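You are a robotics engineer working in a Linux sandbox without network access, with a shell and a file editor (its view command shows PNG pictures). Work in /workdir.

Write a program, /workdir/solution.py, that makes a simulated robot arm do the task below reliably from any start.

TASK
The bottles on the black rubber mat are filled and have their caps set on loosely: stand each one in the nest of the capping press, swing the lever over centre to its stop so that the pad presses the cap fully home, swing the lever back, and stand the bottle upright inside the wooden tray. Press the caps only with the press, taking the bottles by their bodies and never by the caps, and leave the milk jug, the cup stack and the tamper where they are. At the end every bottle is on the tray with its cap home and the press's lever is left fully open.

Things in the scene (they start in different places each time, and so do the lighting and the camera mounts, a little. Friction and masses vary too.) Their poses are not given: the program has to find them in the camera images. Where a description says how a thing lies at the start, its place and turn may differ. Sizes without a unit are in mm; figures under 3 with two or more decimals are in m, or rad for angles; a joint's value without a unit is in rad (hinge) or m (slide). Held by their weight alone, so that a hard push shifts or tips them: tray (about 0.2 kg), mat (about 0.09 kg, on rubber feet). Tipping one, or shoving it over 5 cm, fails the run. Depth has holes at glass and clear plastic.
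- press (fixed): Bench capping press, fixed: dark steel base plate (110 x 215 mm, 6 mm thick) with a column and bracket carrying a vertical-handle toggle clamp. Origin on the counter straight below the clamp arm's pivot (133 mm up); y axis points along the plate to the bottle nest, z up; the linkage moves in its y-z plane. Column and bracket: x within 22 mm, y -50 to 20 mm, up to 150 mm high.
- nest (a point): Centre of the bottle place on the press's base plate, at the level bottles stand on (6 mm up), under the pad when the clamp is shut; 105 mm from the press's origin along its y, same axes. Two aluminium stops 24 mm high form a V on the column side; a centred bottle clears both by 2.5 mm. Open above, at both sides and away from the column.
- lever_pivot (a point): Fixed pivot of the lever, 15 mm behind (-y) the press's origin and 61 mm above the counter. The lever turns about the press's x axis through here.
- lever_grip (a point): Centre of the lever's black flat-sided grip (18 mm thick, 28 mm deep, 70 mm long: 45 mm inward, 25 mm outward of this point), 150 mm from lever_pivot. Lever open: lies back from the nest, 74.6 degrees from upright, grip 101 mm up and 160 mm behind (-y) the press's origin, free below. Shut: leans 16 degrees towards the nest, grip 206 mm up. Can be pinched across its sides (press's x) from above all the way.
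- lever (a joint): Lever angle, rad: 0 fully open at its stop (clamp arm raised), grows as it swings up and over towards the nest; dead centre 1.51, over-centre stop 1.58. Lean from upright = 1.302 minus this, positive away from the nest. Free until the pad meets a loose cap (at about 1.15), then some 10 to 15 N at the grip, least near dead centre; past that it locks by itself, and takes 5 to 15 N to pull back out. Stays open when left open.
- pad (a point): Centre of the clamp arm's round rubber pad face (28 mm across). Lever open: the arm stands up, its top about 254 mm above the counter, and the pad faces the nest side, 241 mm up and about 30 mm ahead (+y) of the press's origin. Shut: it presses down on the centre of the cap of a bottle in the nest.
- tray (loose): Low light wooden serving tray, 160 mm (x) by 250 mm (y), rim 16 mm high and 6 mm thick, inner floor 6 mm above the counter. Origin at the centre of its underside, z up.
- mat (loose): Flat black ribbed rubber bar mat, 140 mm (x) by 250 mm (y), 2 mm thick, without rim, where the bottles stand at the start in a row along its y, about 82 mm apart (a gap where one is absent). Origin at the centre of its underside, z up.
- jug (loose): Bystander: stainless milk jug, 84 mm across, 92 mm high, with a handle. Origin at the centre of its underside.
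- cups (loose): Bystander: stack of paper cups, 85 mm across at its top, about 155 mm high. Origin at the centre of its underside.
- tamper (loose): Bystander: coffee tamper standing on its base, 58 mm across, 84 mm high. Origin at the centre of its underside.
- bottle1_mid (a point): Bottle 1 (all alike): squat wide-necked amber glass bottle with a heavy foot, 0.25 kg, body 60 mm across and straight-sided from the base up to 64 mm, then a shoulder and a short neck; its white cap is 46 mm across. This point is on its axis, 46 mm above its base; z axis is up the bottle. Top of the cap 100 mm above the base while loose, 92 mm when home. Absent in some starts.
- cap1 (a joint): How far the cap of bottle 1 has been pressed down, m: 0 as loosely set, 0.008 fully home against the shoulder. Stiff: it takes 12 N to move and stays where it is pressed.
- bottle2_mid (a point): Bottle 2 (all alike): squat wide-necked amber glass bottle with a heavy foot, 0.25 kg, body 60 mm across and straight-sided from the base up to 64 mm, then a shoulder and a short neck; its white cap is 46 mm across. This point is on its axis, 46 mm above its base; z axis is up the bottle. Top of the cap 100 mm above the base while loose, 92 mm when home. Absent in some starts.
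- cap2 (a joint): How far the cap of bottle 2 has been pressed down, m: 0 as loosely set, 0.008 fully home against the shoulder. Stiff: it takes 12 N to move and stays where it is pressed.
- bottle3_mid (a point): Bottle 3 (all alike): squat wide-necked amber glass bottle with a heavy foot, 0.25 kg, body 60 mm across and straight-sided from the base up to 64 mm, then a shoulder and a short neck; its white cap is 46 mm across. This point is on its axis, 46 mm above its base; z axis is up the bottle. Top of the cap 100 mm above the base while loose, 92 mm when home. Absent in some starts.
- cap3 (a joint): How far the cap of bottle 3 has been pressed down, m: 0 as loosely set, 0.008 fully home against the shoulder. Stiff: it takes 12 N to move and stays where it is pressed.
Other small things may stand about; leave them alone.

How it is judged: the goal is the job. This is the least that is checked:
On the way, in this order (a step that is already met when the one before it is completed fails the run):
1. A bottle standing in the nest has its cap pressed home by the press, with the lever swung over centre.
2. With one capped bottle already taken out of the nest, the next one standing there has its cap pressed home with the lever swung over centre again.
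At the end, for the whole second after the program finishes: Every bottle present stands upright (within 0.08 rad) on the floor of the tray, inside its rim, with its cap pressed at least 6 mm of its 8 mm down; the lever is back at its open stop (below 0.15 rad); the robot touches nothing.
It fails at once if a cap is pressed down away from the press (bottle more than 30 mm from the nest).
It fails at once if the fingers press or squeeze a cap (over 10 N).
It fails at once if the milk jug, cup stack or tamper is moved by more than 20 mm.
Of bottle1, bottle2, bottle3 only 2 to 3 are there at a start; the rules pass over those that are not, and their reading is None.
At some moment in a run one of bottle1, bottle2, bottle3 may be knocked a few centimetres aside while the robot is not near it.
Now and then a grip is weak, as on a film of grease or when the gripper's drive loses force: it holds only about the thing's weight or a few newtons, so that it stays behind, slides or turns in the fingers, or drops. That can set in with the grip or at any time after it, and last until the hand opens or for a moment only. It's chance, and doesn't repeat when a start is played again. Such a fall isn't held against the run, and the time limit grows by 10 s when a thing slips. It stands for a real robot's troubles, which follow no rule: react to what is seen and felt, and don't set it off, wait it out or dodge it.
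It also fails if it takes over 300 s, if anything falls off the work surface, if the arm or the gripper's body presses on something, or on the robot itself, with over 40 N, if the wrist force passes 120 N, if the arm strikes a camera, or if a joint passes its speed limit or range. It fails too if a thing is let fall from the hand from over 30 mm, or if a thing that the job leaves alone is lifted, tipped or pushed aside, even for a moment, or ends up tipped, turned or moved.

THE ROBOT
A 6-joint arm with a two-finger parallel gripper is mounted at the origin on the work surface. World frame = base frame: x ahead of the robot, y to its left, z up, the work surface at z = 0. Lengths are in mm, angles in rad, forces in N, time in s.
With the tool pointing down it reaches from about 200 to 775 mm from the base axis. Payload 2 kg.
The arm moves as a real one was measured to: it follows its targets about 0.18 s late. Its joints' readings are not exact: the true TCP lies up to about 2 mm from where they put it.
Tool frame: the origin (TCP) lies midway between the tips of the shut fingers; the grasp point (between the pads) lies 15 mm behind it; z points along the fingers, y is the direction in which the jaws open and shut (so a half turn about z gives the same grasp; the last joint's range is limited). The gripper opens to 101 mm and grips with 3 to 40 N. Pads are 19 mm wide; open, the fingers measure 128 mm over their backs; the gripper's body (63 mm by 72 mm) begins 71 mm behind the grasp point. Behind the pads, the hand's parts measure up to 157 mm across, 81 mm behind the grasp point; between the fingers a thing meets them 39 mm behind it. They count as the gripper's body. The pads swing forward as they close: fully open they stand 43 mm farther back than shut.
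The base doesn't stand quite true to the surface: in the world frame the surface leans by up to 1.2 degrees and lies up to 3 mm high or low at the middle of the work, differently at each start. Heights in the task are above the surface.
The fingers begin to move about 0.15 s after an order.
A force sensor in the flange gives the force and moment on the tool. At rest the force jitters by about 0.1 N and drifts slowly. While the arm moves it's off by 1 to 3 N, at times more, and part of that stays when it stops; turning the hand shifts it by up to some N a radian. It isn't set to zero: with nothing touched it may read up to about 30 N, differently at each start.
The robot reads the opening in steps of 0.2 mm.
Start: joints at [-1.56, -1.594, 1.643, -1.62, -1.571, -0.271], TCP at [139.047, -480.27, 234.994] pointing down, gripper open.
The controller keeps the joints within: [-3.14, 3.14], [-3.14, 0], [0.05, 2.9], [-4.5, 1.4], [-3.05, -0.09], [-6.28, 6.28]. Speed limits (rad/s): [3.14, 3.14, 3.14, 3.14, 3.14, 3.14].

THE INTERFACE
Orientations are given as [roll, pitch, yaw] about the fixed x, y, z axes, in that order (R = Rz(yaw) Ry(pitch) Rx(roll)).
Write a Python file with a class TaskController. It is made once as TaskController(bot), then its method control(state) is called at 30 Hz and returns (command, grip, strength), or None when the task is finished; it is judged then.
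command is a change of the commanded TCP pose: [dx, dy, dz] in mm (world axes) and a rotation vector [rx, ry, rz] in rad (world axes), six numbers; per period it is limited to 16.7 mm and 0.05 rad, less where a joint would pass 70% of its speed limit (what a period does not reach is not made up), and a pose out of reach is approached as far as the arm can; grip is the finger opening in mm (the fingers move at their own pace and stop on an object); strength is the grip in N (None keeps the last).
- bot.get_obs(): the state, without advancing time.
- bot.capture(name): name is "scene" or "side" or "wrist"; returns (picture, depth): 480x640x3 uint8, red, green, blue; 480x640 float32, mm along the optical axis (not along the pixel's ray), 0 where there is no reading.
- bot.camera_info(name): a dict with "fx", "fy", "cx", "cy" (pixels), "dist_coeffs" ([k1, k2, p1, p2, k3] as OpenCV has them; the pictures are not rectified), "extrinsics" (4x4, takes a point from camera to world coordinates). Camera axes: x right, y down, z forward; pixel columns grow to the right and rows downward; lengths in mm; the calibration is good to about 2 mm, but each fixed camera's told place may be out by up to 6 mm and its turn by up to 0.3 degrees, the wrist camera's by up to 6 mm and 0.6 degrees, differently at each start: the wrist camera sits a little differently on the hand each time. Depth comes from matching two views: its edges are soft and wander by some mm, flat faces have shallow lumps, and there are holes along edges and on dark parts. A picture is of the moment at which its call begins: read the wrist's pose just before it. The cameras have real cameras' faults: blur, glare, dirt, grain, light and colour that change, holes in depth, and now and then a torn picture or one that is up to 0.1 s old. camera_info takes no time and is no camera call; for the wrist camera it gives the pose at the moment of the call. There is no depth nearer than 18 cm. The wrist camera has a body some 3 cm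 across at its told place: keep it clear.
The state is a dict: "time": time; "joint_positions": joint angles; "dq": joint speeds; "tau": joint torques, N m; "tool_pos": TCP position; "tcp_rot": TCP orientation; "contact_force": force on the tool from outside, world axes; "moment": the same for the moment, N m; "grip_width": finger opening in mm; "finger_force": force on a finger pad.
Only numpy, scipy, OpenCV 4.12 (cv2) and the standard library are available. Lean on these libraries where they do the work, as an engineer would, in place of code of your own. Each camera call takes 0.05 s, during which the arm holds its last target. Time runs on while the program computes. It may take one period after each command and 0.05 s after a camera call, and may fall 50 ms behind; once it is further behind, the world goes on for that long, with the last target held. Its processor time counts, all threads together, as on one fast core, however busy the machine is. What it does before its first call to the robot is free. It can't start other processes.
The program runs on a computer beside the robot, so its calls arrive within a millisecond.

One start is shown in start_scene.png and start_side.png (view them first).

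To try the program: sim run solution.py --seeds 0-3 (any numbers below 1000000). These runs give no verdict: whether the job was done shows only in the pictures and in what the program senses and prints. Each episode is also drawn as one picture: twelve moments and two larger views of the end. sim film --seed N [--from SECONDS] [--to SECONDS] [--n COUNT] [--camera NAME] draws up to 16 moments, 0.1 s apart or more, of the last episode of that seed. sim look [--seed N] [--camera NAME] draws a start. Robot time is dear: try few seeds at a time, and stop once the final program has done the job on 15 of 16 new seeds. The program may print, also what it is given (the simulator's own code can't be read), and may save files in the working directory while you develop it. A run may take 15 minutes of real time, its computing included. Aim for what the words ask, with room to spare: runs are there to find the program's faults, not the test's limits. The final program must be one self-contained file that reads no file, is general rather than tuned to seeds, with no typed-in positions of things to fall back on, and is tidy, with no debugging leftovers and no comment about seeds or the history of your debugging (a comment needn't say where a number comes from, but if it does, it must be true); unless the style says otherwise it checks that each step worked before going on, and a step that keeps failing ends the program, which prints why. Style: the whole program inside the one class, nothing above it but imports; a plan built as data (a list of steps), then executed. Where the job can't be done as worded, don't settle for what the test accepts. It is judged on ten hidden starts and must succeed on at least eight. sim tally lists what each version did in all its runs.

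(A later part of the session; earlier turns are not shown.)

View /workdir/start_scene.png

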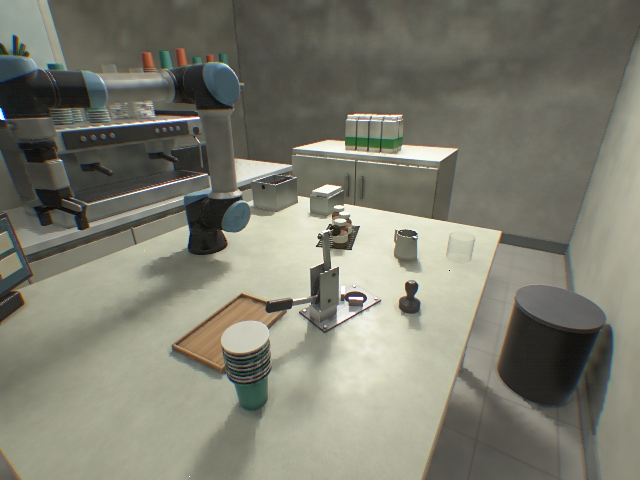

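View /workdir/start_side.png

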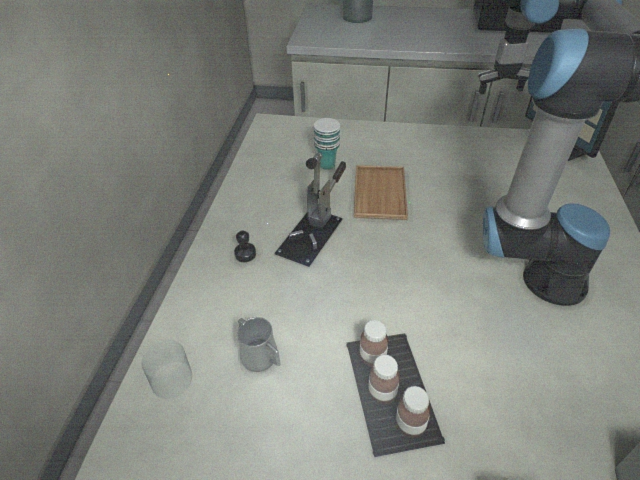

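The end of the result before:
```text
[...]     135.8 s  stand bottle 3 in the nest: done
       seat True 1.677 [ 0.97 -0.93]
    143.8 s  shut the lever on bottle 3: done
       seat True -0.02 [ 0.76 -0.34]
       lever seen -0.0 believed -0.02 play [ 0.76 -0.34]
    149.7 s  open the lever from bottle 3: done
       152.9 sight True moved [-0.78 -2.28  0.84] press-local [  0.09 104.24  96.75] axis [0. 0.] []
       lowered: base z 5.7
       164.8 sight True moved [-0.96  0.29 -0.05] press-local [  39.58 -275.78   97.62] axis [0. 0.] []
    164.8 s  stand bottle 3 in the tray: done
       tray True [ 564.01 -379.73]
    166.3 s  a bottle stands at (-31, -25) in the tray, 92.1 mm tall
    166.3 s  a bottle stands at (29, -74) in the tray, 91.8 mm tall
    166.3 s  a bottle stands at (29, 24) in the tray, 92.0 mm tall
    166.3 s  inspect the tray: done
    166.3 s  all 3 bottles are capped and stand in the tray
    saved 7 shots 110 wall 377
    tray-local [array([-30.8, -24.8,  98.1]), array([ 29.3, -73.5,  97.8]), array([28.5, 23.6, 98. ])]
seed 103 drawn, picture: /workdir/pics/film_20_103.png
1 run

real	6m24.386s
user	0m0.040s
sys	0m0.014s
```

```bash
cd /workdir; python3 - <<'E'
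from ed import Ed
e=Ed()
e.rep("places[:, :, None] - ends, axis=-1)","places[:, :, None] - [start, goal], axis=-1)")
e.save()
E
python3 lay.py "[69,139,146,266]+list(range(400,424))"; awk 'length>120{print FNR": "$0}' solution.py; sed -n '/- looking$/,/- geometry$/p' solution.py | head -c 29000
```

```bash
cd /workdir; sed -n '/def next_bottle/,/- geometry$/p' solution.py
```

```text
(69, 'ok', 15.8, 24.2, 71, 16.1, 14, [25, 25, 25, 25, 25, 25])
(139, 'ok', 14.8, 31.4, 88, 22.3, 24, [25, 25, 25, 25, 25, 25])
(146, 'ok', 2.5, 17.5, 82, 15.4, 29, [0, 25, 25, 25, 25, 25])
(266, 'ok', 12.5, 31.2, 81, 17.9, 29, [25, 25, 25, 25, 25, 25])
(400, 'ok', 7.1, 16.6, 90, 5.9, 27, [0, 0, 0, 0, 0, 25])
(404, 'ok', 13.4, 18.1, 84, 7.2, 6, [0, 0, 0, 0, 0, 0, 0])
28 28 T [80.5 90. ] cpu [ 7.95 22.3 ]
    # ------------------------------------------------------------------ looking

    @staticmethod
    def camera_matrix(info):
        return np.array([[info["fx"], 0, info["cx"]], [0, info["fy"], info["cy"]], [0, 0, 1]])

    def pixel_rays(self, info):
        pixels = np.dstack(np.meshgrid(np.arange(640.0), np.arange(480.0))).reshape(-1, 1, 2)
        flat = cv2.undistortPoints(pixels, self.camera_matrix(info), np.asarray(info["dist_coeffs"]))
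        return np.dstack([flat.reshape(480, 640, 2), np.ones((480, 640))]).astype(np.float32)

    def capture(self, name):
        """A grey picture and its depth points (camera frame), without those smeared along depth edges."""
        info = self.bot.camera_info(name)
        picture, depth = self.bot.capture(name)
        depth = cv2.medianBlur(depth, 5 if name == "wrist" else 3)
        square = np.ones((3, 3), np.uint8)
        spread = cv2.dilate(depth, square) - cv2.erode(np.where(depth > 0, depth, np.float32(1e5)), square)
        keep = (depth > 0) & (depth < 2000) & (spread < 0.03 * depth)
        return SimpleNamespace(name=name, info=info, hand=self.measured_pose(), force=self.state["contact_force"],
                               grey=cv2.cvtColor(picture, cv2.COLOR_RGB2GRAY).astype(np.float32),
                               points=self.rays[name][keep] * depth[keep][:, None])

    def camera_pose(self, view):
        return np.linalg.inv(self.counter) @ view.info["extrinsics"] @ self.camera_fix[view.name]

    def cloud(self, view, levelled=False):
        """The view's points; if levelled, their heights are above the counter as this view shows it."""
        scale = self.depth_scale if view.name == "wrist" else 1.0
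        points = self.apply(self.camera_pose(view), view.points * scale)
        if levelled:
            plane, _ = self.counter_plane(points)
            points[:, 2] -= points[:, :2] @ plane[:2] + plane[2]
        return points

    def counter_plane(self, points):
        """Fits z = a x + b y + c to the counter. Returns (a, b, c) and the indices of some points on it."""
        index = np.arange(0, len(points), 37)
        index = index[(np.abs(points[index, 2]) < 30) & (np.hypot(*points[index, :2].T) < 900)]
        self.require(len(index) > 300, "the counter is not in sight")
        design, height = np.c_[points[index, :2], np.ones(len(index))], points[index, 2]
        on = np.ones(len(index), bool)
        for _ in range(10):
            plane = np.linalg.lstsq(design[on], height[on], rcond=None)[0]
            error = np.abs(height - design @ plane)
            on = error < max(0.8, 2 * np.median(error))
        return plane, index[on]

    def project(self, view, points):
        local = self.apply(np.linalg.inv(self.camera_pose(view)), points)
        pixels, _ = cv2.projectPoints(local.reshape(-1, 3), np.zeros(3), np.zeros(3),
                                      self.camera_matrix(view.info), np.asarray(view.info["dist_coeffs"]))
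        return pixels.reshape(*local.shape[:-1], 2).astype(np.float32)

    def look_at(self, spot, heading, tilt, distance):
        """Takes a wrist picture of a spot, from the clear pose nearest to the one asked for."""
        for share, turn, more in itertools.product((1, 0.7, 0.4), (0, -0.4, 0.4, -0.8, 0.8, -1.2, 1.2), (0, 70)):
            pose = self.hand_pose(np.zeros(3), heading + turn, share * tilt)
            pose[:3, 3] = spot - self.apply(pose @ self.mount, (distance + more) * np.array([0, -0.15, 1]))
            if self.clearance(self.inverse(self.counter @ pose)) > 30:
                yield from self.travel(pose)
                return self.capture("wrist")
        raise self.Failed("there is no clear pose to look from")

    def look_over(self, spot):
        return (yield from self.look_at(spot, self.bearing(spot), 0.3, 460))

    def sight(self, bottle):
        """Looks for a bottle from where the hand is. Returns whether it was seen."""
        for _ in range(2):
            if bottle in self.update_bottles(self.capture("wrist")):
                return True
            yield from self.wait(0.15)
        return False

    def search(self, bottle):
        """Looks from above for a bottle, at and then around the place where it was last known."""
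        centre = bottle.top
        for dx, dy in ((0, 0), (-110, 0), (110, 0), (0, -130), (0, 130)):
            view = yield from self.look_over(centre + [dx, dy, 0])
            if bottle in self.update_bottles(view):
                if self.to_tray(bottle.top) < 60:
                    self.update_tray((yield from self.look_over(self.tray[:3, 3])))
                return
        raise self.Failed("the bottle is not seen standing anywhere near")

    def displaced_bottles(self, bottles):
        """Those of the bottles that a fixed camera misses at their places and that none sees there."""
        unseen, missed = [bottle for bottle in bottles if bottle.watched], []
        for name in ("side", "scene"):
            if unseen:
                view = self.capture(name)
                points, eye = self.cloud(view), self.camera_pose(view)[:3, 3]
                for bottle in list(unseen):
                    shift = self.cap_shift(points, eye, bottle.top)
                    if shift is not None and np.linalg.norm(shift) < 11:
                        unseen.remove(bottle)
                    elif shift is not None:
                        missed.append(bottle)
        return [bottle for bottle in unseen if bottle in missed]

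    def watch_bottles(self, bottles):
        """Finds again any of the bottles that has been knocked aside. Returns whether the hand went to look."""
        displaced = self.displaced_bottles(bottles)
        for bottle in displaced:
            yield from self.find_again(bottle)
        return bool(displaced)

    def find_again(self, bottle):
        before = bottle.top
        yield from self.search(bottle)
        bottle.watched = self.offset(bottle, before) > 5
        self.say(f"a bottle is found {self.offset(bottle, before):.0f} mm from where it was left")

    def update_tray(self, view):
        """Takes the tray's pose from a view that shows all of it. Returns whether this one does."""
        pose, size = self.find_tray([view])
        whole = np.abs(size - self.TRAY_SIZE - 5).max() < 12
        if whole:
            self.tray = pose
        return whole

    def update_bottles(self, view):
        """Matches the caps in a view with the known bottles. Returns the bottles that were seen."""
        caps = self.find_caps(view)
        if not caps:
            return []
        gaps = np.array([[self.offset(bottle, cap.top) for cap in caps] for bottle in self.bottles])
        seen = []
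        for row, column in zip(*optimize.linear_sum_assignment(np.sqrt(gaps))):
            if gaps[row, column] < 300:
                self.bottles[row].top, self.bottles[row].axis = caps[column].top, caps[column].axis
                seen.append(self.bottles[row])
        return seen

    # ------------------------------------------------------------------ recognising things

    def cells(self, points, size):
        """Map cells of points, for cells of the given size, and which points are on the map."""
        shape = ((self.MAP_HIGH - self.MAP_LOW)[:2] // size).astype(int)
        index = np.floor((points[:, :2] - self.MAP_LOW[:2]) / size).astype(int)
        on = np.all((index >= 0) & (index < shape), axis=1)
        return tuple(index[on].T), on, shape

    def cell_centre(self, index, size):
        return self.MAP_LOW[:2] + (np.asarray(index) + 0.5) * size

    def find_caps(self, view):
        """The bottles in a view, found by their caps: flat discs of the right size and height."""
        points = self.cloud(view)
        points = points[(points[:, 2] > 82) & (points[:, 2] < 122)]
        index, _, shape = self.cells(points, 2)
        mask = np.zeros(shape, np.uint8)
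        mask[index] = 1
        mask = cv2.morphologyEx(mask, cv2.MORPH_CLOSE, np.ones((5, 5), np.uint8))
        labels, _ = ndimage.label(cv2.distanceTransform(mask, cv2.DIST_L2, 5) > 8)
        caps = []
        for label, box in enumerate(ndimage.find_objects(labels), 1):
            core = np.argwhere(labels[box] == label) + [box[0].start, box[1].start]
            if len(core) < 150:
                cap = self.fit_cap(points, self.cell_centre(core.mean(axis=0), 2))
                caps += [cap] if cap else []
        return caps

    def fit_cap(self, points, centre):
        near = points[np.linalg.norm(points[:, :2] - centre, axis=1) < self.CAP_RADIUS + 9] - [*centre, 0]
        design = np.c_[near[:, :2], np.ones(len(near))]
        inner = np.hypot(near[:, 0], near[:, 1]) < 15
        if inner.sum() < 20:
            return None
        plane = np.linalg.lstsq(design[inner], near[inner, 2], rcond=None)[0]
        error = near[:, 2] - design @ plane
        face = near[np.abs(error) < 2.5, :2].astype(np.float32)
        if error[inner].std() > 1.2 or np.hypot(*plane[:2]) > 0.45:
            return None
        outline = cv2.convexHull(face)
        moments = cv2.moments(outline)
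        radius = np.sqrt(moments["m00"] / np.pi)
        if abs(radius - self.CAP_RADIUS) > 3.5 or cv2.minEnclosingCircle(outline)[1] > 1.2 * radius:
            return None
        middle = np.array([moments["m10"], moments["m01"]]) / moments["m00"]
        leans = np.hypot(*plane[:2]) > 0.085
        axis = np.array([-plane[0], -plane[1], 1]) if leans else np.array([0, 0, 1.0])
        return self.Bottle(np.r_[centre + middle, middle @ plane[:2] + plane[2]], axis / np.linalg.norm(axis))

    def cap_outline(self, bottle):
        """Pixels just inside and just outside a cap's top rim and the near part of its lower rim."""
        view = SimpleNamespace(name="wrist", info=self.bot.camera_info("wrist"))
        angles = np.linspace(0, 2 * np.pi, 64, endpoint=False)
        radial = np.column_stack([np.cos(angles), np.sin(angles), np.zeros(64)])
        radial[:, 2] = -radial[:, :2] @ bottle.axis[:2] / bottle.axis[2]
        near = radial[radial @ (self.camera_pose(view)[:3, 3] - bottle.top) > 1.3 * self.CAP_RADIUS]
        rims = [np.vstack([(radius - 0.7) * radial, radius * near - self.CAP_SKIRT * bottle.axis])
                for radius in (self.CAP_RADIUS - 0.45, self.CAP_RADIUS + 0.45)]
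        return self.project(view, bottle.top + rims)

    def track_outline(self, outline, sideways, growths):
        """Takes a wrist picture and shifts and scales a cap's outline onto the edges in it."""
        picture = cv2.GaussianBlur(self.bot.capture("wrist")[0], (0, 0), 1.2)
        trials = np.array(list(itertools.product(sideways, range(-24, 25), growths)), np.float32)[:, None]
        pixels = outline[:, None] + trials[..., :2] + trials[..., 2:] * (outline - outline.mean(axis=(0, 1)))[:, None]
        inner, outer = (cv2.remap(picture, side, None, cv2.INTER_LINEAR) for side in pixels)
        return pixels[:, np.argmax(np.log(4.0 + cv2.absdiff(inner, outer).max(axis=2)).sum(axis=1))]

    def rough_press(self, views):
        """The raised clamp arm is the tallest thing within reach, and the open lever points away from the nest."""
        points = np.vstack([self.cloud(view, levelled=True) for view in views])
        reach = np.hypot(points[:, 0], points[:, 1])
        tall = points[(reach > 250) & (reach < 850) & (points[:, 2] > 215) & (points[:, 2] < 270)]
        self.require(len(tall) > 100, "the press is not in sight")
        centre = np.median(tall[:, :2], axis=0)
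        radius = np.linalg.norm(points[:, :2] - centre, axis=1)
        lever = (radius > 70) & (radius < 190) & (np.abs(points[:, 2] - (68 + 0.28 * radius)) < 12)
        direction = np.arctan2(*(points[lever, :2] - centre).T[::-1])
        votes = np.histogram2d(direction, radius[lever], (120, 12), ((-np.pi, np.pi), (70, 190)))[0] > 2
        support = ndimage.gaussian_filter1d(votes.sum(axis=1) ** 3.0, 1, mode="wrap")
        best = (np.argmax(support) + 0.5) * np.pi / 60 - np.pi
        error = self.wrap(direction - best)
        heading = self.wrap(best + np.median(error[np.abs(error) < 0.12]) + np.pi / 2)
        return self.flat_pose(*centre, heading) @ self.shift([0, -10, 0])    # the arm stands ahead of the origin

    def plate_edges(self, view, press, reach):
        """Finds the dark plate's outline in a picture, within reach of where the press pose puts it.

        Returns rows of (camera ray, outward normal in the press's frame, the edge's distance along it, height).
        """
        edges = [((side * self.PLATE_HALF_WIDTH, y), (side, 0)) for side in (-1, 1)
                 for y in np.linspace(self.PLATE_BACK + 25, self.PLATE_FRONT - 25, 16)]
        edges += [((x, self.PLATE_FRONT), (0, 1)) for x in np.linspace(-30, 30, 16)]
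        place, normal = np.array(edges).transpose(1, 0, 2)
        camera = self.camera_pose(view)
        eye = self.apply(np.linalg.inv(press), camera[:3, 3])
        height = np.where(np.sum((eye[:2] - place) * normal, axis=1) > 0, 0.0, self.PLATE_TOP)
        steps = np.arange(-reach, reach + 0.1, 0.25)
        lines = np.c_[place, height][:, None] + steps[:, None] * np.c_[normal, 0 * height][:, None]
        lines = self.apply(press, lines)
        pixels = self.project(view, lines)
        profile = cv2.remap(view.grey, pixels, None, cv2.INTER_LINEAR)
        rise = ndimage.gaussian_filter1d(np.sqrt(profile), 4, axis=1, order=1)
        peak, rows = rise.argmax(axis=1), np.arange(len(place))
        good = np.all((pixels > 5) & (pixels < [635, 310]), axis=(1, 2)) & (rise[rows, peak] > 0.08)
        rays = self.apply(np.linalg.inv(camera), lines[rows, peak])
        return np.c_[rays, normal, np.sum(place * normal, axis=1), height][good]

    def edge_errors(self, view, press, edges):
        camera = np.linalg.inv(press) @ self.camera_pose(view)
        rays = edges[:, :3] @ camera[:3, :3].T
        hits = camera[:2, 3] + rays[:, :2] * ((edges[:, 6] - camera[2, 3]) / rays[:, 2])[:, None]
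        return np.sum(hits * edges[:, 3:5], axis=1) - edges[:, 5]

    def calibrate(self, views):
        """Fits wrist camera mount, depth scale, counter plane and press pose to all the views at once."""
        floors = []
        for view in views:
            index = self.counter_plane(self.cloud(view))[1]
            floors.append(view.points[index[::len(index) // 120]].astype(float))
        # Expected sizes of: camera shift and turn, depth scale, counter lean and height, press move, edge blur.
        prior = np.array([3.5, 3.5, 3.5, 0.006, 0.006, 0.006, 0.005, 0.02, 0.02, 20, 20, 20, 0.1, 1])
        rough = self.press

        def adopt(values):
            values = values * prior
            self.camera_fix["wrist"] = self.shift(values[:3])
            self.camera_fix["wrist"][:3, :3] = Rotation.from_rotvec(values[3:6]).as_matrix()
            self.depth_scale = 1 + values[6]
            self.counter = self.shift([0, 0, values[9]])
            self.counter[:3, :3] = Rotation.from_rotvec([*values[7:9], 0]).as_matrix()
            self.press = rough @ self.flat_pose(*values[10:13])

        def errors(values, outlines):
            adopt(values)
            parts = [0.3 * values]
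            for view, floor, edges in zip(views, floors, outlines):
                parts.append(0.4 * self.apply(self.camera_pose(view), floor * self.depth_scale)[:, 2])
                parts.append(self.edge_errors(view, self.press, edges) - values[13])
            return np.concatenate(parts)

        values = np.zeros(len(prior))
        for reach in (22, 10, 5):
            outlines = [self.plate_edges(view, self.press, reach) for view in views]
            values = optimize.least_squares(errors, values, args=(outlines,), loss="cauchy", f_scale=reach / 5,
                                            max_nfev=25, ftol=1e-5).x
            adopt(values)
        misfit = np.abs(np.concatenate([self.edge_errors(view, self.press, edges)
                                        for view, edges in zip(views, outlines)]) - values[13])
        self.require(np.sum(misfit < 2) > 80 and np.median(misfit) < 1.5, "the base plate's outline does not fit")

    def cap_shift(self, points, eye, top):
        """How far from top a fixed camera at eye sees a cap, in plan view; None if that place is hidden from it."""
        points = points[(points[:, 2] > top[2] - 8) & (points[:, 2] < eye[2] - 50)]
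        through = eye[:2] + (points[:, :2] - eye[:2]) * ((top[2] - eye[2]) / (points[:, 2] - eye[2]))[:, None]
        above = points[:, 2] > top[2] + 14
        if np.sum(above & (np.linalg.norm(through - top[:2], axis=1) < 45)) > 3:
            return None
        shifts = points[~above, :2] - top[:2]
        shifts = shifts[np.linalg.norm(shifts, axis=1) < 36]
        return shifts.mean(axis=0) if len(shifts) > 10 else np.array([np.inf, 0])

    def align_fixed_camera(self, view):
        """Corrects a fixed camera's told pose so that it sees the counter and the caps where the wrist camera does."""
        def move(correction):
            camera = self.camera_pose(view)
            self.camera_fix[view.name] = self.camera_fix[view.name] @ np.linalg.inv(camera) @ correction @ camera

        (a, b, c), _ = self.counter_plane(self.cloud(view))
        level = self.shift([0, 0, -c])
        level[:3, :3] = Rotation.from_rotvec([-b, a, 0]).as_matrix()
        move(level)
        for _ in range(2):
            points, eye = self.cloud(view), self.camera_pose(view)[:3, 3]
            shifts = [self.cap_shift(points, eye, bottle.top) for bottle in self.bottles]
            shifts = [shift for shift in shifts if shift is not None and np.linalg.norm(shift) < 14]
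            if shifts:
                move(self.shift([*-np.median(shifts, axis=0), 0]))

    def find_lever(self, view):
        """The lever's angle: the first, from open to shut, at which the camera sees the upper face of its grip."""
        points = self.apply(np.linalg.inv(self.press), self.cloud(view)) - self.LEVER_PIVOT
        points = points[(np.abs(points[:, 0]) < 7) & (np.abs(np.linalg.norm(points, axis=1) - 145) < 40)]
        angles = np.arange(-0.1, self.LEVER_STOP + 0.1, 0.01)
        scores = []
        for angle in angles:
            _, along, across = self.lever_axes(angle) @ points.T
            outside = np.maximum(np.abs(along - self.LEVER_LENGTH + 10) - 35, np.abs(across) - 14)
            near = (along > self.LEVER_LENGTH - 45) & (np.abs(across) < 24)
            scores.append(np.sum(np.where(np.abs(outside) < 4, 1 - np.abs(outside) / 4, -0.5)[near]))
        scores = np.array(scores)
        self.require(scores.max() > 40, "the lever is not in sight")
        first = np.argmax(scores > max(40, 0.2 * scores.max()))
        return angles[first + np.argmax(scores[first:first + 15])]

    def find_tray(self, views):
        """The largest low slab other than the press's plate. Returns its pose and size."""
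        points = np.vstack([self.cloud(view, levelled=True) for view in views])
        local = self.apply(np.linalg.inv(self.press), points)
        on_plate = ((np.abs(local[:, 0]) < self.PLATE_HALF_WIDTH + 6)
                    & (local[:, 1] > self.PLATE_BACK - 6) & (local[:, 1] < self.PLATE_FRONT + 6))
        points = points[~on_plate & (points[:, 2] > -10)]
        index, on, shape = self.cells(points, 3)
        total, count = np.zeros(shape), np.zeros(shape)
        np.add.at(total, index, points[on, 2])
        np.add.at(count, index, 1)
        height = total / np.maximum(count, 1)
        slab = ndimage.binary_closing((height > 4) & (height < self.TRAY_RIM + 6))
        if self.tray is not None:   # bottles may hide its floor by now
            grid = self.cell_centre(np.moveaxis(np.indices(shape), 0, -1), 3)
            slab |= (self.to_tray(grid) == 0) & ((height > 4) | (count == 0))
        labels, found = ndimage.label(ndimage.binary_opening(slab, np.ones((7, 7))))
        self.require(found, "the tray is not in sight")
        largest = labels == np.argmax(np.bincount(labels[labels > 0]))
        outline = self.cell_centre(np.argwhere(slab & ndimage.binary_dilation(largest, iterations=3)), 3)
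        centre, size, angle = cv2.minAreaRect(outline.astype(np.float32))
        heading = np.radians(angle) + (np.pi / 2 if size[0] > size[1] else 0)
        return self.flat_pose(*centre, heading), np.sort(size)

    def map_obstacles(self):
        """Builds the field of distances to everything that stands on the counter, bottles excepted."""
        maps = []
        for views in (self.views, self.fixed_views):
            points = np.vstack([self.cloud(view, levelled=True) for view in views])
            if views[0].name != "wrist":    # the fixed cameras see the arm as well
                points = points[(points[:, 2] < 200) & (np.hypot(points[:, 0], points[:, 1]) > 250)]
            index, on, shape = self.cells(points, self.MAP_CELL)
            top = np.full(shape, -np.inf)
            np.maximum.at(top, index, points[on, 2])
            maps.append(top)
        top = np.where(np.isfinite(ndimage.maximum_filter(maps[0], 3)), *maps)
        top = np.where(top > self.TRAY_RIM + 6, top, 0)
        grid = self.cell_centre(np.moveaxis(np.indices(top.shape), 0, -1), self.MAP_CELL)
        top[np.linalg.norm(grid, axis=-1) < 230] = 0
        if self.bottles:    # bottles and press are known exactly by now, so their blurred images are wiped
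            for cap in itertools.chain(*map(self.find_caps, self.views)):
                top[np.linalg.norm(grid - cap.top[:2], axis=-1) < self.BOTTLE_RADIUS + 15] = 0
            top[self.outside(grid, self.press, 0, 47, 130, 235) <= 0] = 0
            top[self.outside(grid, self.press, 0, -125, 60, 160) <= 0] = 0
        labels, _ = ndimage.label(top > 0, np.ones((3, 3)))
        top[np.bincount(labels.ravel())[labels] < 10] = 0
        for *box, height in self.PRESS_BOXES:
            inside = self.outside(grid, self.press, *box) <= 0
            top[inside] = np.maximum(top[inside], height)
        self.heights = top
        free = np.arange(0, self.MAP_HIGH[2], self.MAP_CELL) >= top[..., None]
        self.distances = ((ndimage.distance_transform_edt(free) - 0.5) * self.MAP_CELL).astype(np.float32)

    def outside(self, points, frame, x, y, length, width, turn=0):
        """Distance in plan view from points to a rectangle given in a frame; 0 inside it."""
        box = frame @ self.flat_pose(x, y, turn)
        local = (points[..., :2] - box[:2, 3]) @ box[:2, :2]
        return np.linalg.norm(np.maximum(np.abs(local) - [length / 2, width / 2], 0), axis=-1)

    def to_plate(self, points):
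        return self.outside(points, self.press, 0, (self.PLATE_BACK + self.PLATE_FRONT) / 2,
                            2 * self.PLATE_HALF_WIDTH, self.PLATE_FRONT - self.PLATE_BACK)

    def to_tray(self, points):
        return self.outside(points, self.tray, 0, 0, *self.TRAY_SIZE)

    def floor_at(self, point):
        """The level on which a bottle would stand there."""
        return self.TRAY_FLOOR if self.to_tray(point) == 0 else self.PLATE_TOP if self.to_plate(point) == 0 else 0

    # ------------------------------------------------------------------ planning motion

    def gap(self, centres, bottles):
        """Distance from points to the nearest mapped obstacle or bottle (given by the tops of their caps)."""
        gap = np.full(centres.shape[:-1], 500.0)
        if self.distances is not None:
            index = (centres - self.MAP_LOW) / self.MAP_CELL - [0.5, 0.5, 0]
            gap = ndimage.map_coordinates(self.distances, np.moveaxis(index, -1, 0), order=1, mode="nearest")
            gap = gap + np.maximum(centres[..., 2] - self.MAP_HIGH[2], 0)
        for top in bottles:
            radial = np.hypot(centres[..., 0] - top[0], centres[..., 1] - top[1])
            for radius, height in ((self.BOTTLE_RADIUS, top[2] - 20), (self.CAP_RADIUS, top[2])):
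                gap = np.minimum(gap, np.hypot(np.maximum(radial - radius, 0), np.maximum(centres[..., 2] - height, 0)))
        return gap

    def clearance(self, joints, bottles=None):
        """Least room between the robot and its surroundings or itself; a joint near its limit counts as little."""
        in_range = 150 * np.minimum(joints - self.JOINT_LOW, self.JOINT_HIGH - joints).min(axis=-1)
        links = self.links(np.nan_to_num(joints))
        shoulder, elbow, wrist1, wrist2, wrist3 = (link[..., :3, 3] for link in links[:5])
        tcp = links[5] @ self.TOOL
        hand = self.HAND[:, :3] @ np.swapaxes(tcp[..., :3, :3], -1, -2) + tcp[..., None, :3, 3]
        arm = np.stack([wrist3, wrist2, wrist1, 0.7 * wrist1 + 0.3 * elbow], axis=-2)
        world = np.concatenate([hand, arm], axis=-2)
        radii = np.r_[self.HAND[:, 3], 60, 60, 60, 50]
        centres = self.apply(np.linalg.inv(self.counter), world)
        bottles = [bottle.top for bottle in self.bottles] if bottles is None else bottles
        room = (np.minimum(self.gap(centres, bottles), centres[..., 2] + 20) - radii).min(axis=-1)
        aside = 138 * links[0][..., :3, 2]
        for start, end, radius, parts in ((0 * shoulder, 1.3 * shoulder, 80, slice(8, -1)),
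                                          (shoulder + aside, elbow + aside, 62, slice(8, -2)),
                                          (elbow, wrist1, 45, [9, 11, 14, 15])):
            along, reach = (end - start)[..., None, :], world[..., parts, :] - start[..., None, :]
            share = np.clip(np.sum(reach * along, axis=-1) / np.sum(along ** 2, axis=-1), 0, 1)
            apart = np.linalg.norm(reach - share[..., None] * along, axis=-1) - radius - radii[parts]
            room = np.minimum(room, apart.min(axis=-1))
        return np.nan_to_num(np.minimum(room, in_range), nan=-100)

    def bottle_room(self, places, others, level=0):
        """Room in plan view between a bottle at the places and whatever stands higher than the level."""
        index = np.moveaxis((places[..., :2] - self.MAP_LOW[:2]) / self.MAP_CELL - 0.5, -1, 0)
        cells = ndimage.map_coordinates(ndimage.distance_transform_edt(self.heights <= level), index,
                                        order=1, mode="nearest")
        gaps = [np.linalg.norm(places[..., :2] - top[:2], axis=-1) - self.BOTTLE_RADIUS
                for top in others if top[2] > level]
        return np.min([(cells - 0.5) * self.MAP_CELL, *gaps], axis=0) - self.BOTTLE_RADIUS

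    def grip_clearance(self, point, headings, others, lift=0):
        """Room for the hand at each heading: gripping at a point, on its way there and lifting from there."""
        poses = [self.grip_pose(point, headings, back) for back in (0, self.STAND_OFF / 2, self.STAND_OFF)]
        poses += [self.grip_pose(point + [0, 0, up], headings) for up in range(lift, 0, -35)]
        return self.clearance(self.inverse(self.counter @ np.array(poses)), others).min(axis=0)

    @staticmethod
    def crowding(room):
        """Cost of having little room: 0 with plenty, infinite with none."""
        return np.where(room > 2, (np.maximum(35 - room, 0) / 10) ** 2 + 20 / np.clip(room, 2, 35) - 20 / 35, np.inf)

    def others(self, bottle):
        return [other.top for other in self.bottles if other is not bottle]

    def next_bottle(self, spot):
        """The bottle to cap next: one with room for the hand, near the spot and with a low way there."""
        def cost(bottle):
            room = self.grip_clearance(self.grip_point(bottle), np.linspace(-np.pi, np.pi, 24), self.others(bottle))
            return 100 * self.crowding(room.max()) + self.offset(bottle, spot)

        waiting = sorted((bottle for bottle in self.bottles if not bottle.capped), key=cost)
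        for lift, bottle in itertools.product(self.LIFTS, waiting):
            if len(waiting) == 1 or self.plan_route(bottle, spot, lift) is not None:
                return bottle
        raise self.NoRoute("no bottle can be carried to the nest")

    def rank_places(self, bottle):
        """The best few places in the tray for a bottle: those that leave most room for it and the bottles to come.

        Returns the crowding of the best arrangement, and the places.
        """
        standing = self.others(bottle)
        placed = [other.top for other in self.bottles if other is not bottle and self.in_tray(other)]
        places = self.apply(self.tray, [(x, y, self.TRAY_FLOOR) for x in (-30, 0, 30) for y in range(-75, 76, 25)])
        places = places[self.bottle_room(places, standing) > 6]
        if not len(places):
            return np.inf, []
        spots = np.vstack([places, self.apply(self.press, self.NEST)])
        headings = np.linspace(-np.pi, np.pi, 24, endpoint=False)

        def rooms_with(tops):
            """Room at each place, and last at the nest, for each heading, when bottles stand at tops."""
            hand = self.grip_clearance(spots[:, None] + [0, 0, self.GRIP_HEIGHT], headings, tops)
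            return np.mi
```

```text
    def next_bottle(self, spot):
        """The bottle to cap next: one with room for the hand, near the spot and with a low way there."""
        def cost(bottle):
            room = self.grip_clearance(self.grip_point(bottle), np.linspace(-np.pi, np.pi, 24), self.others(bottle))
            return 100 * self.crowding(room.max()) + self.offset(bottle, spot)

        waiting = sorted((bottle for bottle in self.bottles if not bottle.capped), key=cost)
        for lift, bottle in itertools.product(self.LIFTS, waiting):
            if len(waiting) == 1 or self.plan_route(bottle, spot, lift) is not None:
                return bottle
        raise self.NoRoute("no bottle can be carried to the nest")

    def rank_places(self, bottle):
        """The best few places in the tray for a bottle: those that leave most room for it and the bottles to come.

        Returns the crowding of the best arrangement, and the places.
        """
        standing = self.others(bottle)
        placed = [other.top for other in self.bottles if other is not bottle and self.in_tray(other)]
        places = self.apply(self.tray, [(x, y, self.TRAY_FLOOR) for x in (-30, 0, 30) for y in range(-75, 76, 25)])
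        places = places[self.bottle_room(places, standing) > 6]
        if not len(places):
            return np.inf, []
        spots = np.vstack([places, self.apply(self.press, self.NEST)])
        headings = np.linspace(-np.pi, np.pi, 24, endpoint=False)

        def rooms_with(tops):
            """Room at each place, and last at the nest, for each heading, when bottles stand at tops."""
            hand = self.grip_clearance(spots[:, None] + [0, 0, self.GRIP_HEIGHT], headings, tops)
            return np.minimum(hand, np.r_[self.bottle_room(places, tops) + 5, np.inf][:, None])

        now, later = rooms_with(standing), rooms_with(placed)
        beside = np.array([rooms_with([place + [0, 0, self.CAP_HOME]]) for place in places])
        count = len(self.bottles) - len(placed)
        orders = np.array(list(itertools.product(range(len(places)), repeat=count))).T
        rooms = [now[orders[0]]]
        for step in range(1, count):
            for spot in (orders[step], np.full_like(orders[step], -1)):
                rooms.append(np.minimum(later[spot], beside[orders[:step], spot].min(axis=0)))
        cost = np.minimum(self.crowding(np.sort(rooms)[..., -3:].mean(axis=-1)), 100).sum(axis=0)
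        best_first = dict.fromkeys(orders[0, np.argsort(cost)])
        return cost.min(), [places[k] for k in best_first if now[k].max() > 2][:4]

    def carry_height(self, places):
        reach = self.BOTTLE_RADIUS + 25
        below = np.where(self.to_plate(places) < reach, self.PLATE_TOP + 3, 3)
        return np.where(self.to_tray(places) < reach, self.TRAY_RIM, below) + self.CARRY_GAP

    def plan_carry(self, bottle, spots):
        """The lowest route on which the bottle can be carried to one of the spots, earlier spots first."""
        for lift, spot in itertools.product(self.LIFTS, spots):
            if (route := self.plan_route(bottle, spot, lift)) is not None:
                return route
        raise self.NoRoute("there is no clear way to carry the bottle")

    def plan_route(self, bottle, spot, lift):
        """Shortest roomy route for hand and bottle over a grid of places and headings, both ends' headings free.

        Returns rows of (x, y, height of the bottle's base, heading), or None if there is no route.
        """
        step, turns = 16, 24
        others, point = self.others(bottle), self.grip_point(bottle)
        start, goal = point[:2], spot[:2]
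        ends = np.array([start, goal])
        if not lift:    # a low route enters and leaves the nest's V straight, by its open side
            at_nest = np.linalg.norm(ends - self.apply(self.press, self.NEST)[:2], axis=1) < 15
            ends[at_nest] += 30 * self.press[:2, 1]
        low = np.floor((ends.min(axis=0) - [260, 120] - ends[0]) / step).astype(int)
        high = np.ceil((ends.max(axis=0) + 120 - ends[0]) / step).astype(int)
        places = ends[0] + step * (np.moveaxis(np.indices(high - low + 1), 0, -1) + low)
        headings = np.arange(turns) * 2 * np.pi / turns
        held = np.dstack([places, self.carry_height(places) + lift + self.GRIP_HEIGHT])
        room = self.clearance(self.inverse(self.counter @ self.grip_pose(held[:, :, None], headings)), others)
        bottle_room = self.bottle_room(places, others, lift + self.PLATE_TOP)
        at_ends = np.linalg.norm(places[:, :, None] - [start, goal], axis=-1).min(axis=-1) < 0.75 * step
        room = np.minimum(room, np.where(at_ends, np.maximum(bottle_room, 10), bottle_room)[..., None])
        if lift < self.LIFTS[-1]:    # better to go higher than to squeeze past something
            room[(room < 9) & ~at_ends[..., None]] = 0
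        over_tray = self.to_tray(places) < self.BOTTLE_RADIUS + 25
        weight = 1 + self.crowding(room) + over_tray[..., None]

        node = np.arange(weight.size).reshape(weight.shape)
        padded = np.pad(node, ((1, 1), (1, 1), (0, 0)), mode="edge")
        first, last = (node[tuple(np.round((end - ends[0]) / step).astype(int) - low)] for end in ends)
        weight = weight.ravel()
        sources, sinks, costs = [], [], []
        for dx, dy, dh in list(itertools.product((-1, 0, 1), repeat=3))[:13]:
            neighbour = np.roll(padded, (dx, dy, dh), axis=(0, 1, 2))[1:-1, 1:-1].ravel()
            sources.append(node.ravel())
            sinks.append(neighbour)
            costs.append(np.linalg.norm([dx * step, dy * step, dh * 40]) * (weight + weight[neighbour]) / 2)
        sources.append(np.full(turns, node.size))    # one more node, from which every starting heading is reached
        sinks.append(first)
        costs.append(1e4 + 100 * self.crowding(self.grip_clearance(point, headings, others, lift)))
        sources, sinks, costs = map(np.concatenate, (sources, sinks, costs))
        usable = np.isfinite(costs)
        graph = sparse.csr_matrix((costs[usable], (sources[usable], sinks[usable])), shape=(node.size + 1,) * 2)
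        total, before = csgraph.dijkstra(graph, directed=False, indices=node.size, return_predecessors=True)
        room_at_goal = self.grip_clearance(spot + [0, 0, self.GRIP_HEIGHT], headings, others, lift)
        total = total[last] + 100 * self.crowding(room_at_goal)
        if np.isinf(total.min()):
            return None
        chain = [last[np.argmin(total)]]
        while before[chain[-1]] != node.size:
            chain.append(before[chain[-1]])

        rows, columns, turn = np.unravel_index(chain[::-1], node.shape)
        route = np.c_[places[rows, columns], np.unwrap(headings[turn])]
        route = np.vstack([[*start, route[0, 2]], route, [*ends[1], route[-1, 2]], [*goal, route[-1, 2]]])
        route = ndimage.zoom(route, (4, 1), order=1, mode="nearest")
        route = ndimage.gaussian_filter1d(np.pad(route, ((12, 12), (0, 0)), mode="edge"), 3, axis=0, mode="nearest")
        height = ndimage.maximum_filter1d(self.carry_height(route) + float(lift), 9)
        return np.c_[route[:, :2], ndimage.uniform_filter1d(height, 9), route[:, 2]]

    def plan_travel(self, goal):
        """Joint waypoints to the goal: the shortest roomy way through a roadmap whose edges are checked on demand."""
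        ends = np.array([self.joints, goal])
        room_at_ends, poses = self.clearance(ends), self.forward(ends)
        vias = [np.linspace(*ends, 40).repeat(4, axis=0) + [0, -0.25, 0, 0, 0, 0]
                + self.random.normal(0, [0.2, 0.25, 0.3, 0.35, 0.3, 0.2], (160, 6))]
        for up, back in itertools.product((0, 70, 150, 250), (0, 70, 150)):
            via = self.inverse(self.shift([0, 0, up]) @ poses @ self.shift([0, 0, -back]))
            via[:, 5] = ends[:, 5] + self.wrap(via[:, 5] - ends[:, 5])
            vias.append(via)
        vias = np.vstack(vias)
        nodes = np.vstack([ends, vias[self.clearance(vias) > 35]])
        costs = np.linalg.norm((nodes[:, None] - nodes) * [1.3, 1.5, 1, 0.7, 0.7, 0.6], axis=-1) + 0.1
        checked = set()
        while len(checked) < 600:
            total, before = csgraph.dijkstra(costs, indices=1, return_predecessors=True)
            if np.isinf(total[0]):
                break
            chain = [0]
            while chain[-1] != 1:
                chain.append(before[chain[-1]])
            unchecked = {tuple(sorted(edge)) for edge in zip(chain, chain[1:])} - checked
            if not unchecked:
                return nodes[chain]
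            for a, b in unchecked:
                samples = np.linspace(nodes[a], nodes[b], 60)
                room = self.clearance(samples)
                from_ends = np.linalg.norm(self.forward(samples)[:, None, :3, 3] - poses[:, :3, 3], axis=-1)
                needed, wanted = (np.minimum((room_at_ends - 5 + slope * from_ends).min(axis=1), most)
                                  for slope, most in ((0.03, 12), (0.15, 30)))
                extra = 0.05 * max(np.max(wanted - room), 0) if np.all(room > needed) else np.inf
                costs[a, b] = costs[b, a] = costs[a, b] + extra
            checked |= unchecked
        raise self.Failed("there is no clear way for the arm")

    # ------------------------------------------------------------------ moving

    def travel(self, pose, then=None, settle=0.35):
        """Moves the empty hand to a pose, with the last joint wound so that it can go on through the poses in then."""
        goal = self.solve(pose)
        ahead = np.zeros(1) if then is None else np.unwrap(self.solve(then)[:, 5])
        goal[5] = min(goal[5] + 2 * np.pi * np.array([0, -1, 1]), key=lambda q: abs(q - self.joints[5])
                      + 100 * max(np.abs(q + ahead - ahead[0]).max() - 5.5, 0))
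        path = ndimage.zoom(self.plan_travel(goal), (15, 1), order=1, mode="nearest")
        self.require((yield from self.follow(self.timed(path, 420, 1.35), self.force_guard(35), settle)),
                     "the arm met something")

    def glide(self, poses, speed, guard=None, turn=1.0, settle=0.2):
        """Moves through closely spaced poses. Returns False if the guard stopped it."""
        path = np.unwrap(np.vstack([self.joints, self.solve(np.array(poses))]), axis=0)
        self.require(np.abs(path[:, 5]).max() < self.JOINT_HIGH[5], "the last joint would leave its range")
        return (yield from self.follow(self.timed(path, speed, turn), guard, settle))

    def timed(self, path, speed, turn):
        """Samples a joint path once a period, within a TCP speed and a turning rate, with soft starts and stops."""
        poses = self.forward(path)
        turns = Rotation.from_matrix(poses[1:, :3, :3] @ np.swapaxes(poses[:-1, :3, :3], 1, 2)).magnitude()
        spans = np.max([np.linalg.norm(np.diff(poses[:, :3, 3], axis=0), axis=1) / speed, turns / turn,
                        np.abs(np.diff(path, axis=0)).max(axis=1) / (1.2 * turn)], axis=0)
        times = np.r_[0, np.cumsum(spans + 1e-9)]
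        ramp = 2 if speed < 40 else 4 if speed < 250 else 6
        ticks = np.arange(-ramp, np.ceil(times[-1] * self.RATE) + ramp + 1) / self.RATE
        samples = np.column_stack([np.interp(ticks, times, joint) for joint in path.T])
        window = np.hanning(2 * ramp + 3)[1:-1]
        return ndimage.convolve1d(samples, window / window.sum(), axis=0, mode="nearest")

    def follow(self, samples, guard, settle):
        for joints in [*samples, *[samples[-1]] * round(settle * self.RATE)]:
            if guard and guard():
                yield from self.halt()
                return False
            yield self.command(joints)
        return True

    def halt(self):
        """Stops where the hand is now: the target, which runs ahead of the arm, is taken back to it."""
        here = self.inverse(self.measured_pose())
        here[5] = self.joints[5] + self.wrap(here[5] - self.joints[5])
        count = 1 + int(max(np.abs(here - self.joints).sum() / 0.04,
                            np.linalg.norm(self.forward(here)[:3, 3] - self.target[:3, 3]) / 14))
        for joints in np.linspace(self.joints, here, count + 1)[1:]:
            yield self.command(joints)
        yield from self.wait(0.1)

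    def command(self, joints):
        pose = self.forward(joints)
        change = np.r_[pose[:3, 3] - self.target[:3, 3],
                       Rotation.from_matrix(pose[:3, :3] @ self.target[:3, :3].T).as_rotvec()]
        self.joints, self.target = joints, pose
        return change

    def wait(self, seconds):
        for _ in range(round(seconds * self.RATE)):
            yield np.zeros(6)

    def set_fingers(self, opening, strength):
        """Orders an opening and waits for the fingers to come to rest."""
        self.opening, self.strength = opening, strength
        yield from self.wait(0.3)
        for _ in range(20):
            width = self.state["grip_width"]
            yield from self.wait(0.13)
            if abs(self.state["grip_width"] - width) < 0.3:
                return

    def force(self):
        """The force reading, without the part of its offset that turns with the hand."""
        return self.state["contact_force"] - self.measured_pose()[:3, :3] @ self.turning_offset

    def force_guard(self, limit):
        """A check that tells when the force on the tool has changed by more than the limit."""
        tare = self.force()
        return lambda: np.linalg.norm(self.force() - tare) > limit

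    # ------------------------------------------------------------------ geometry
```

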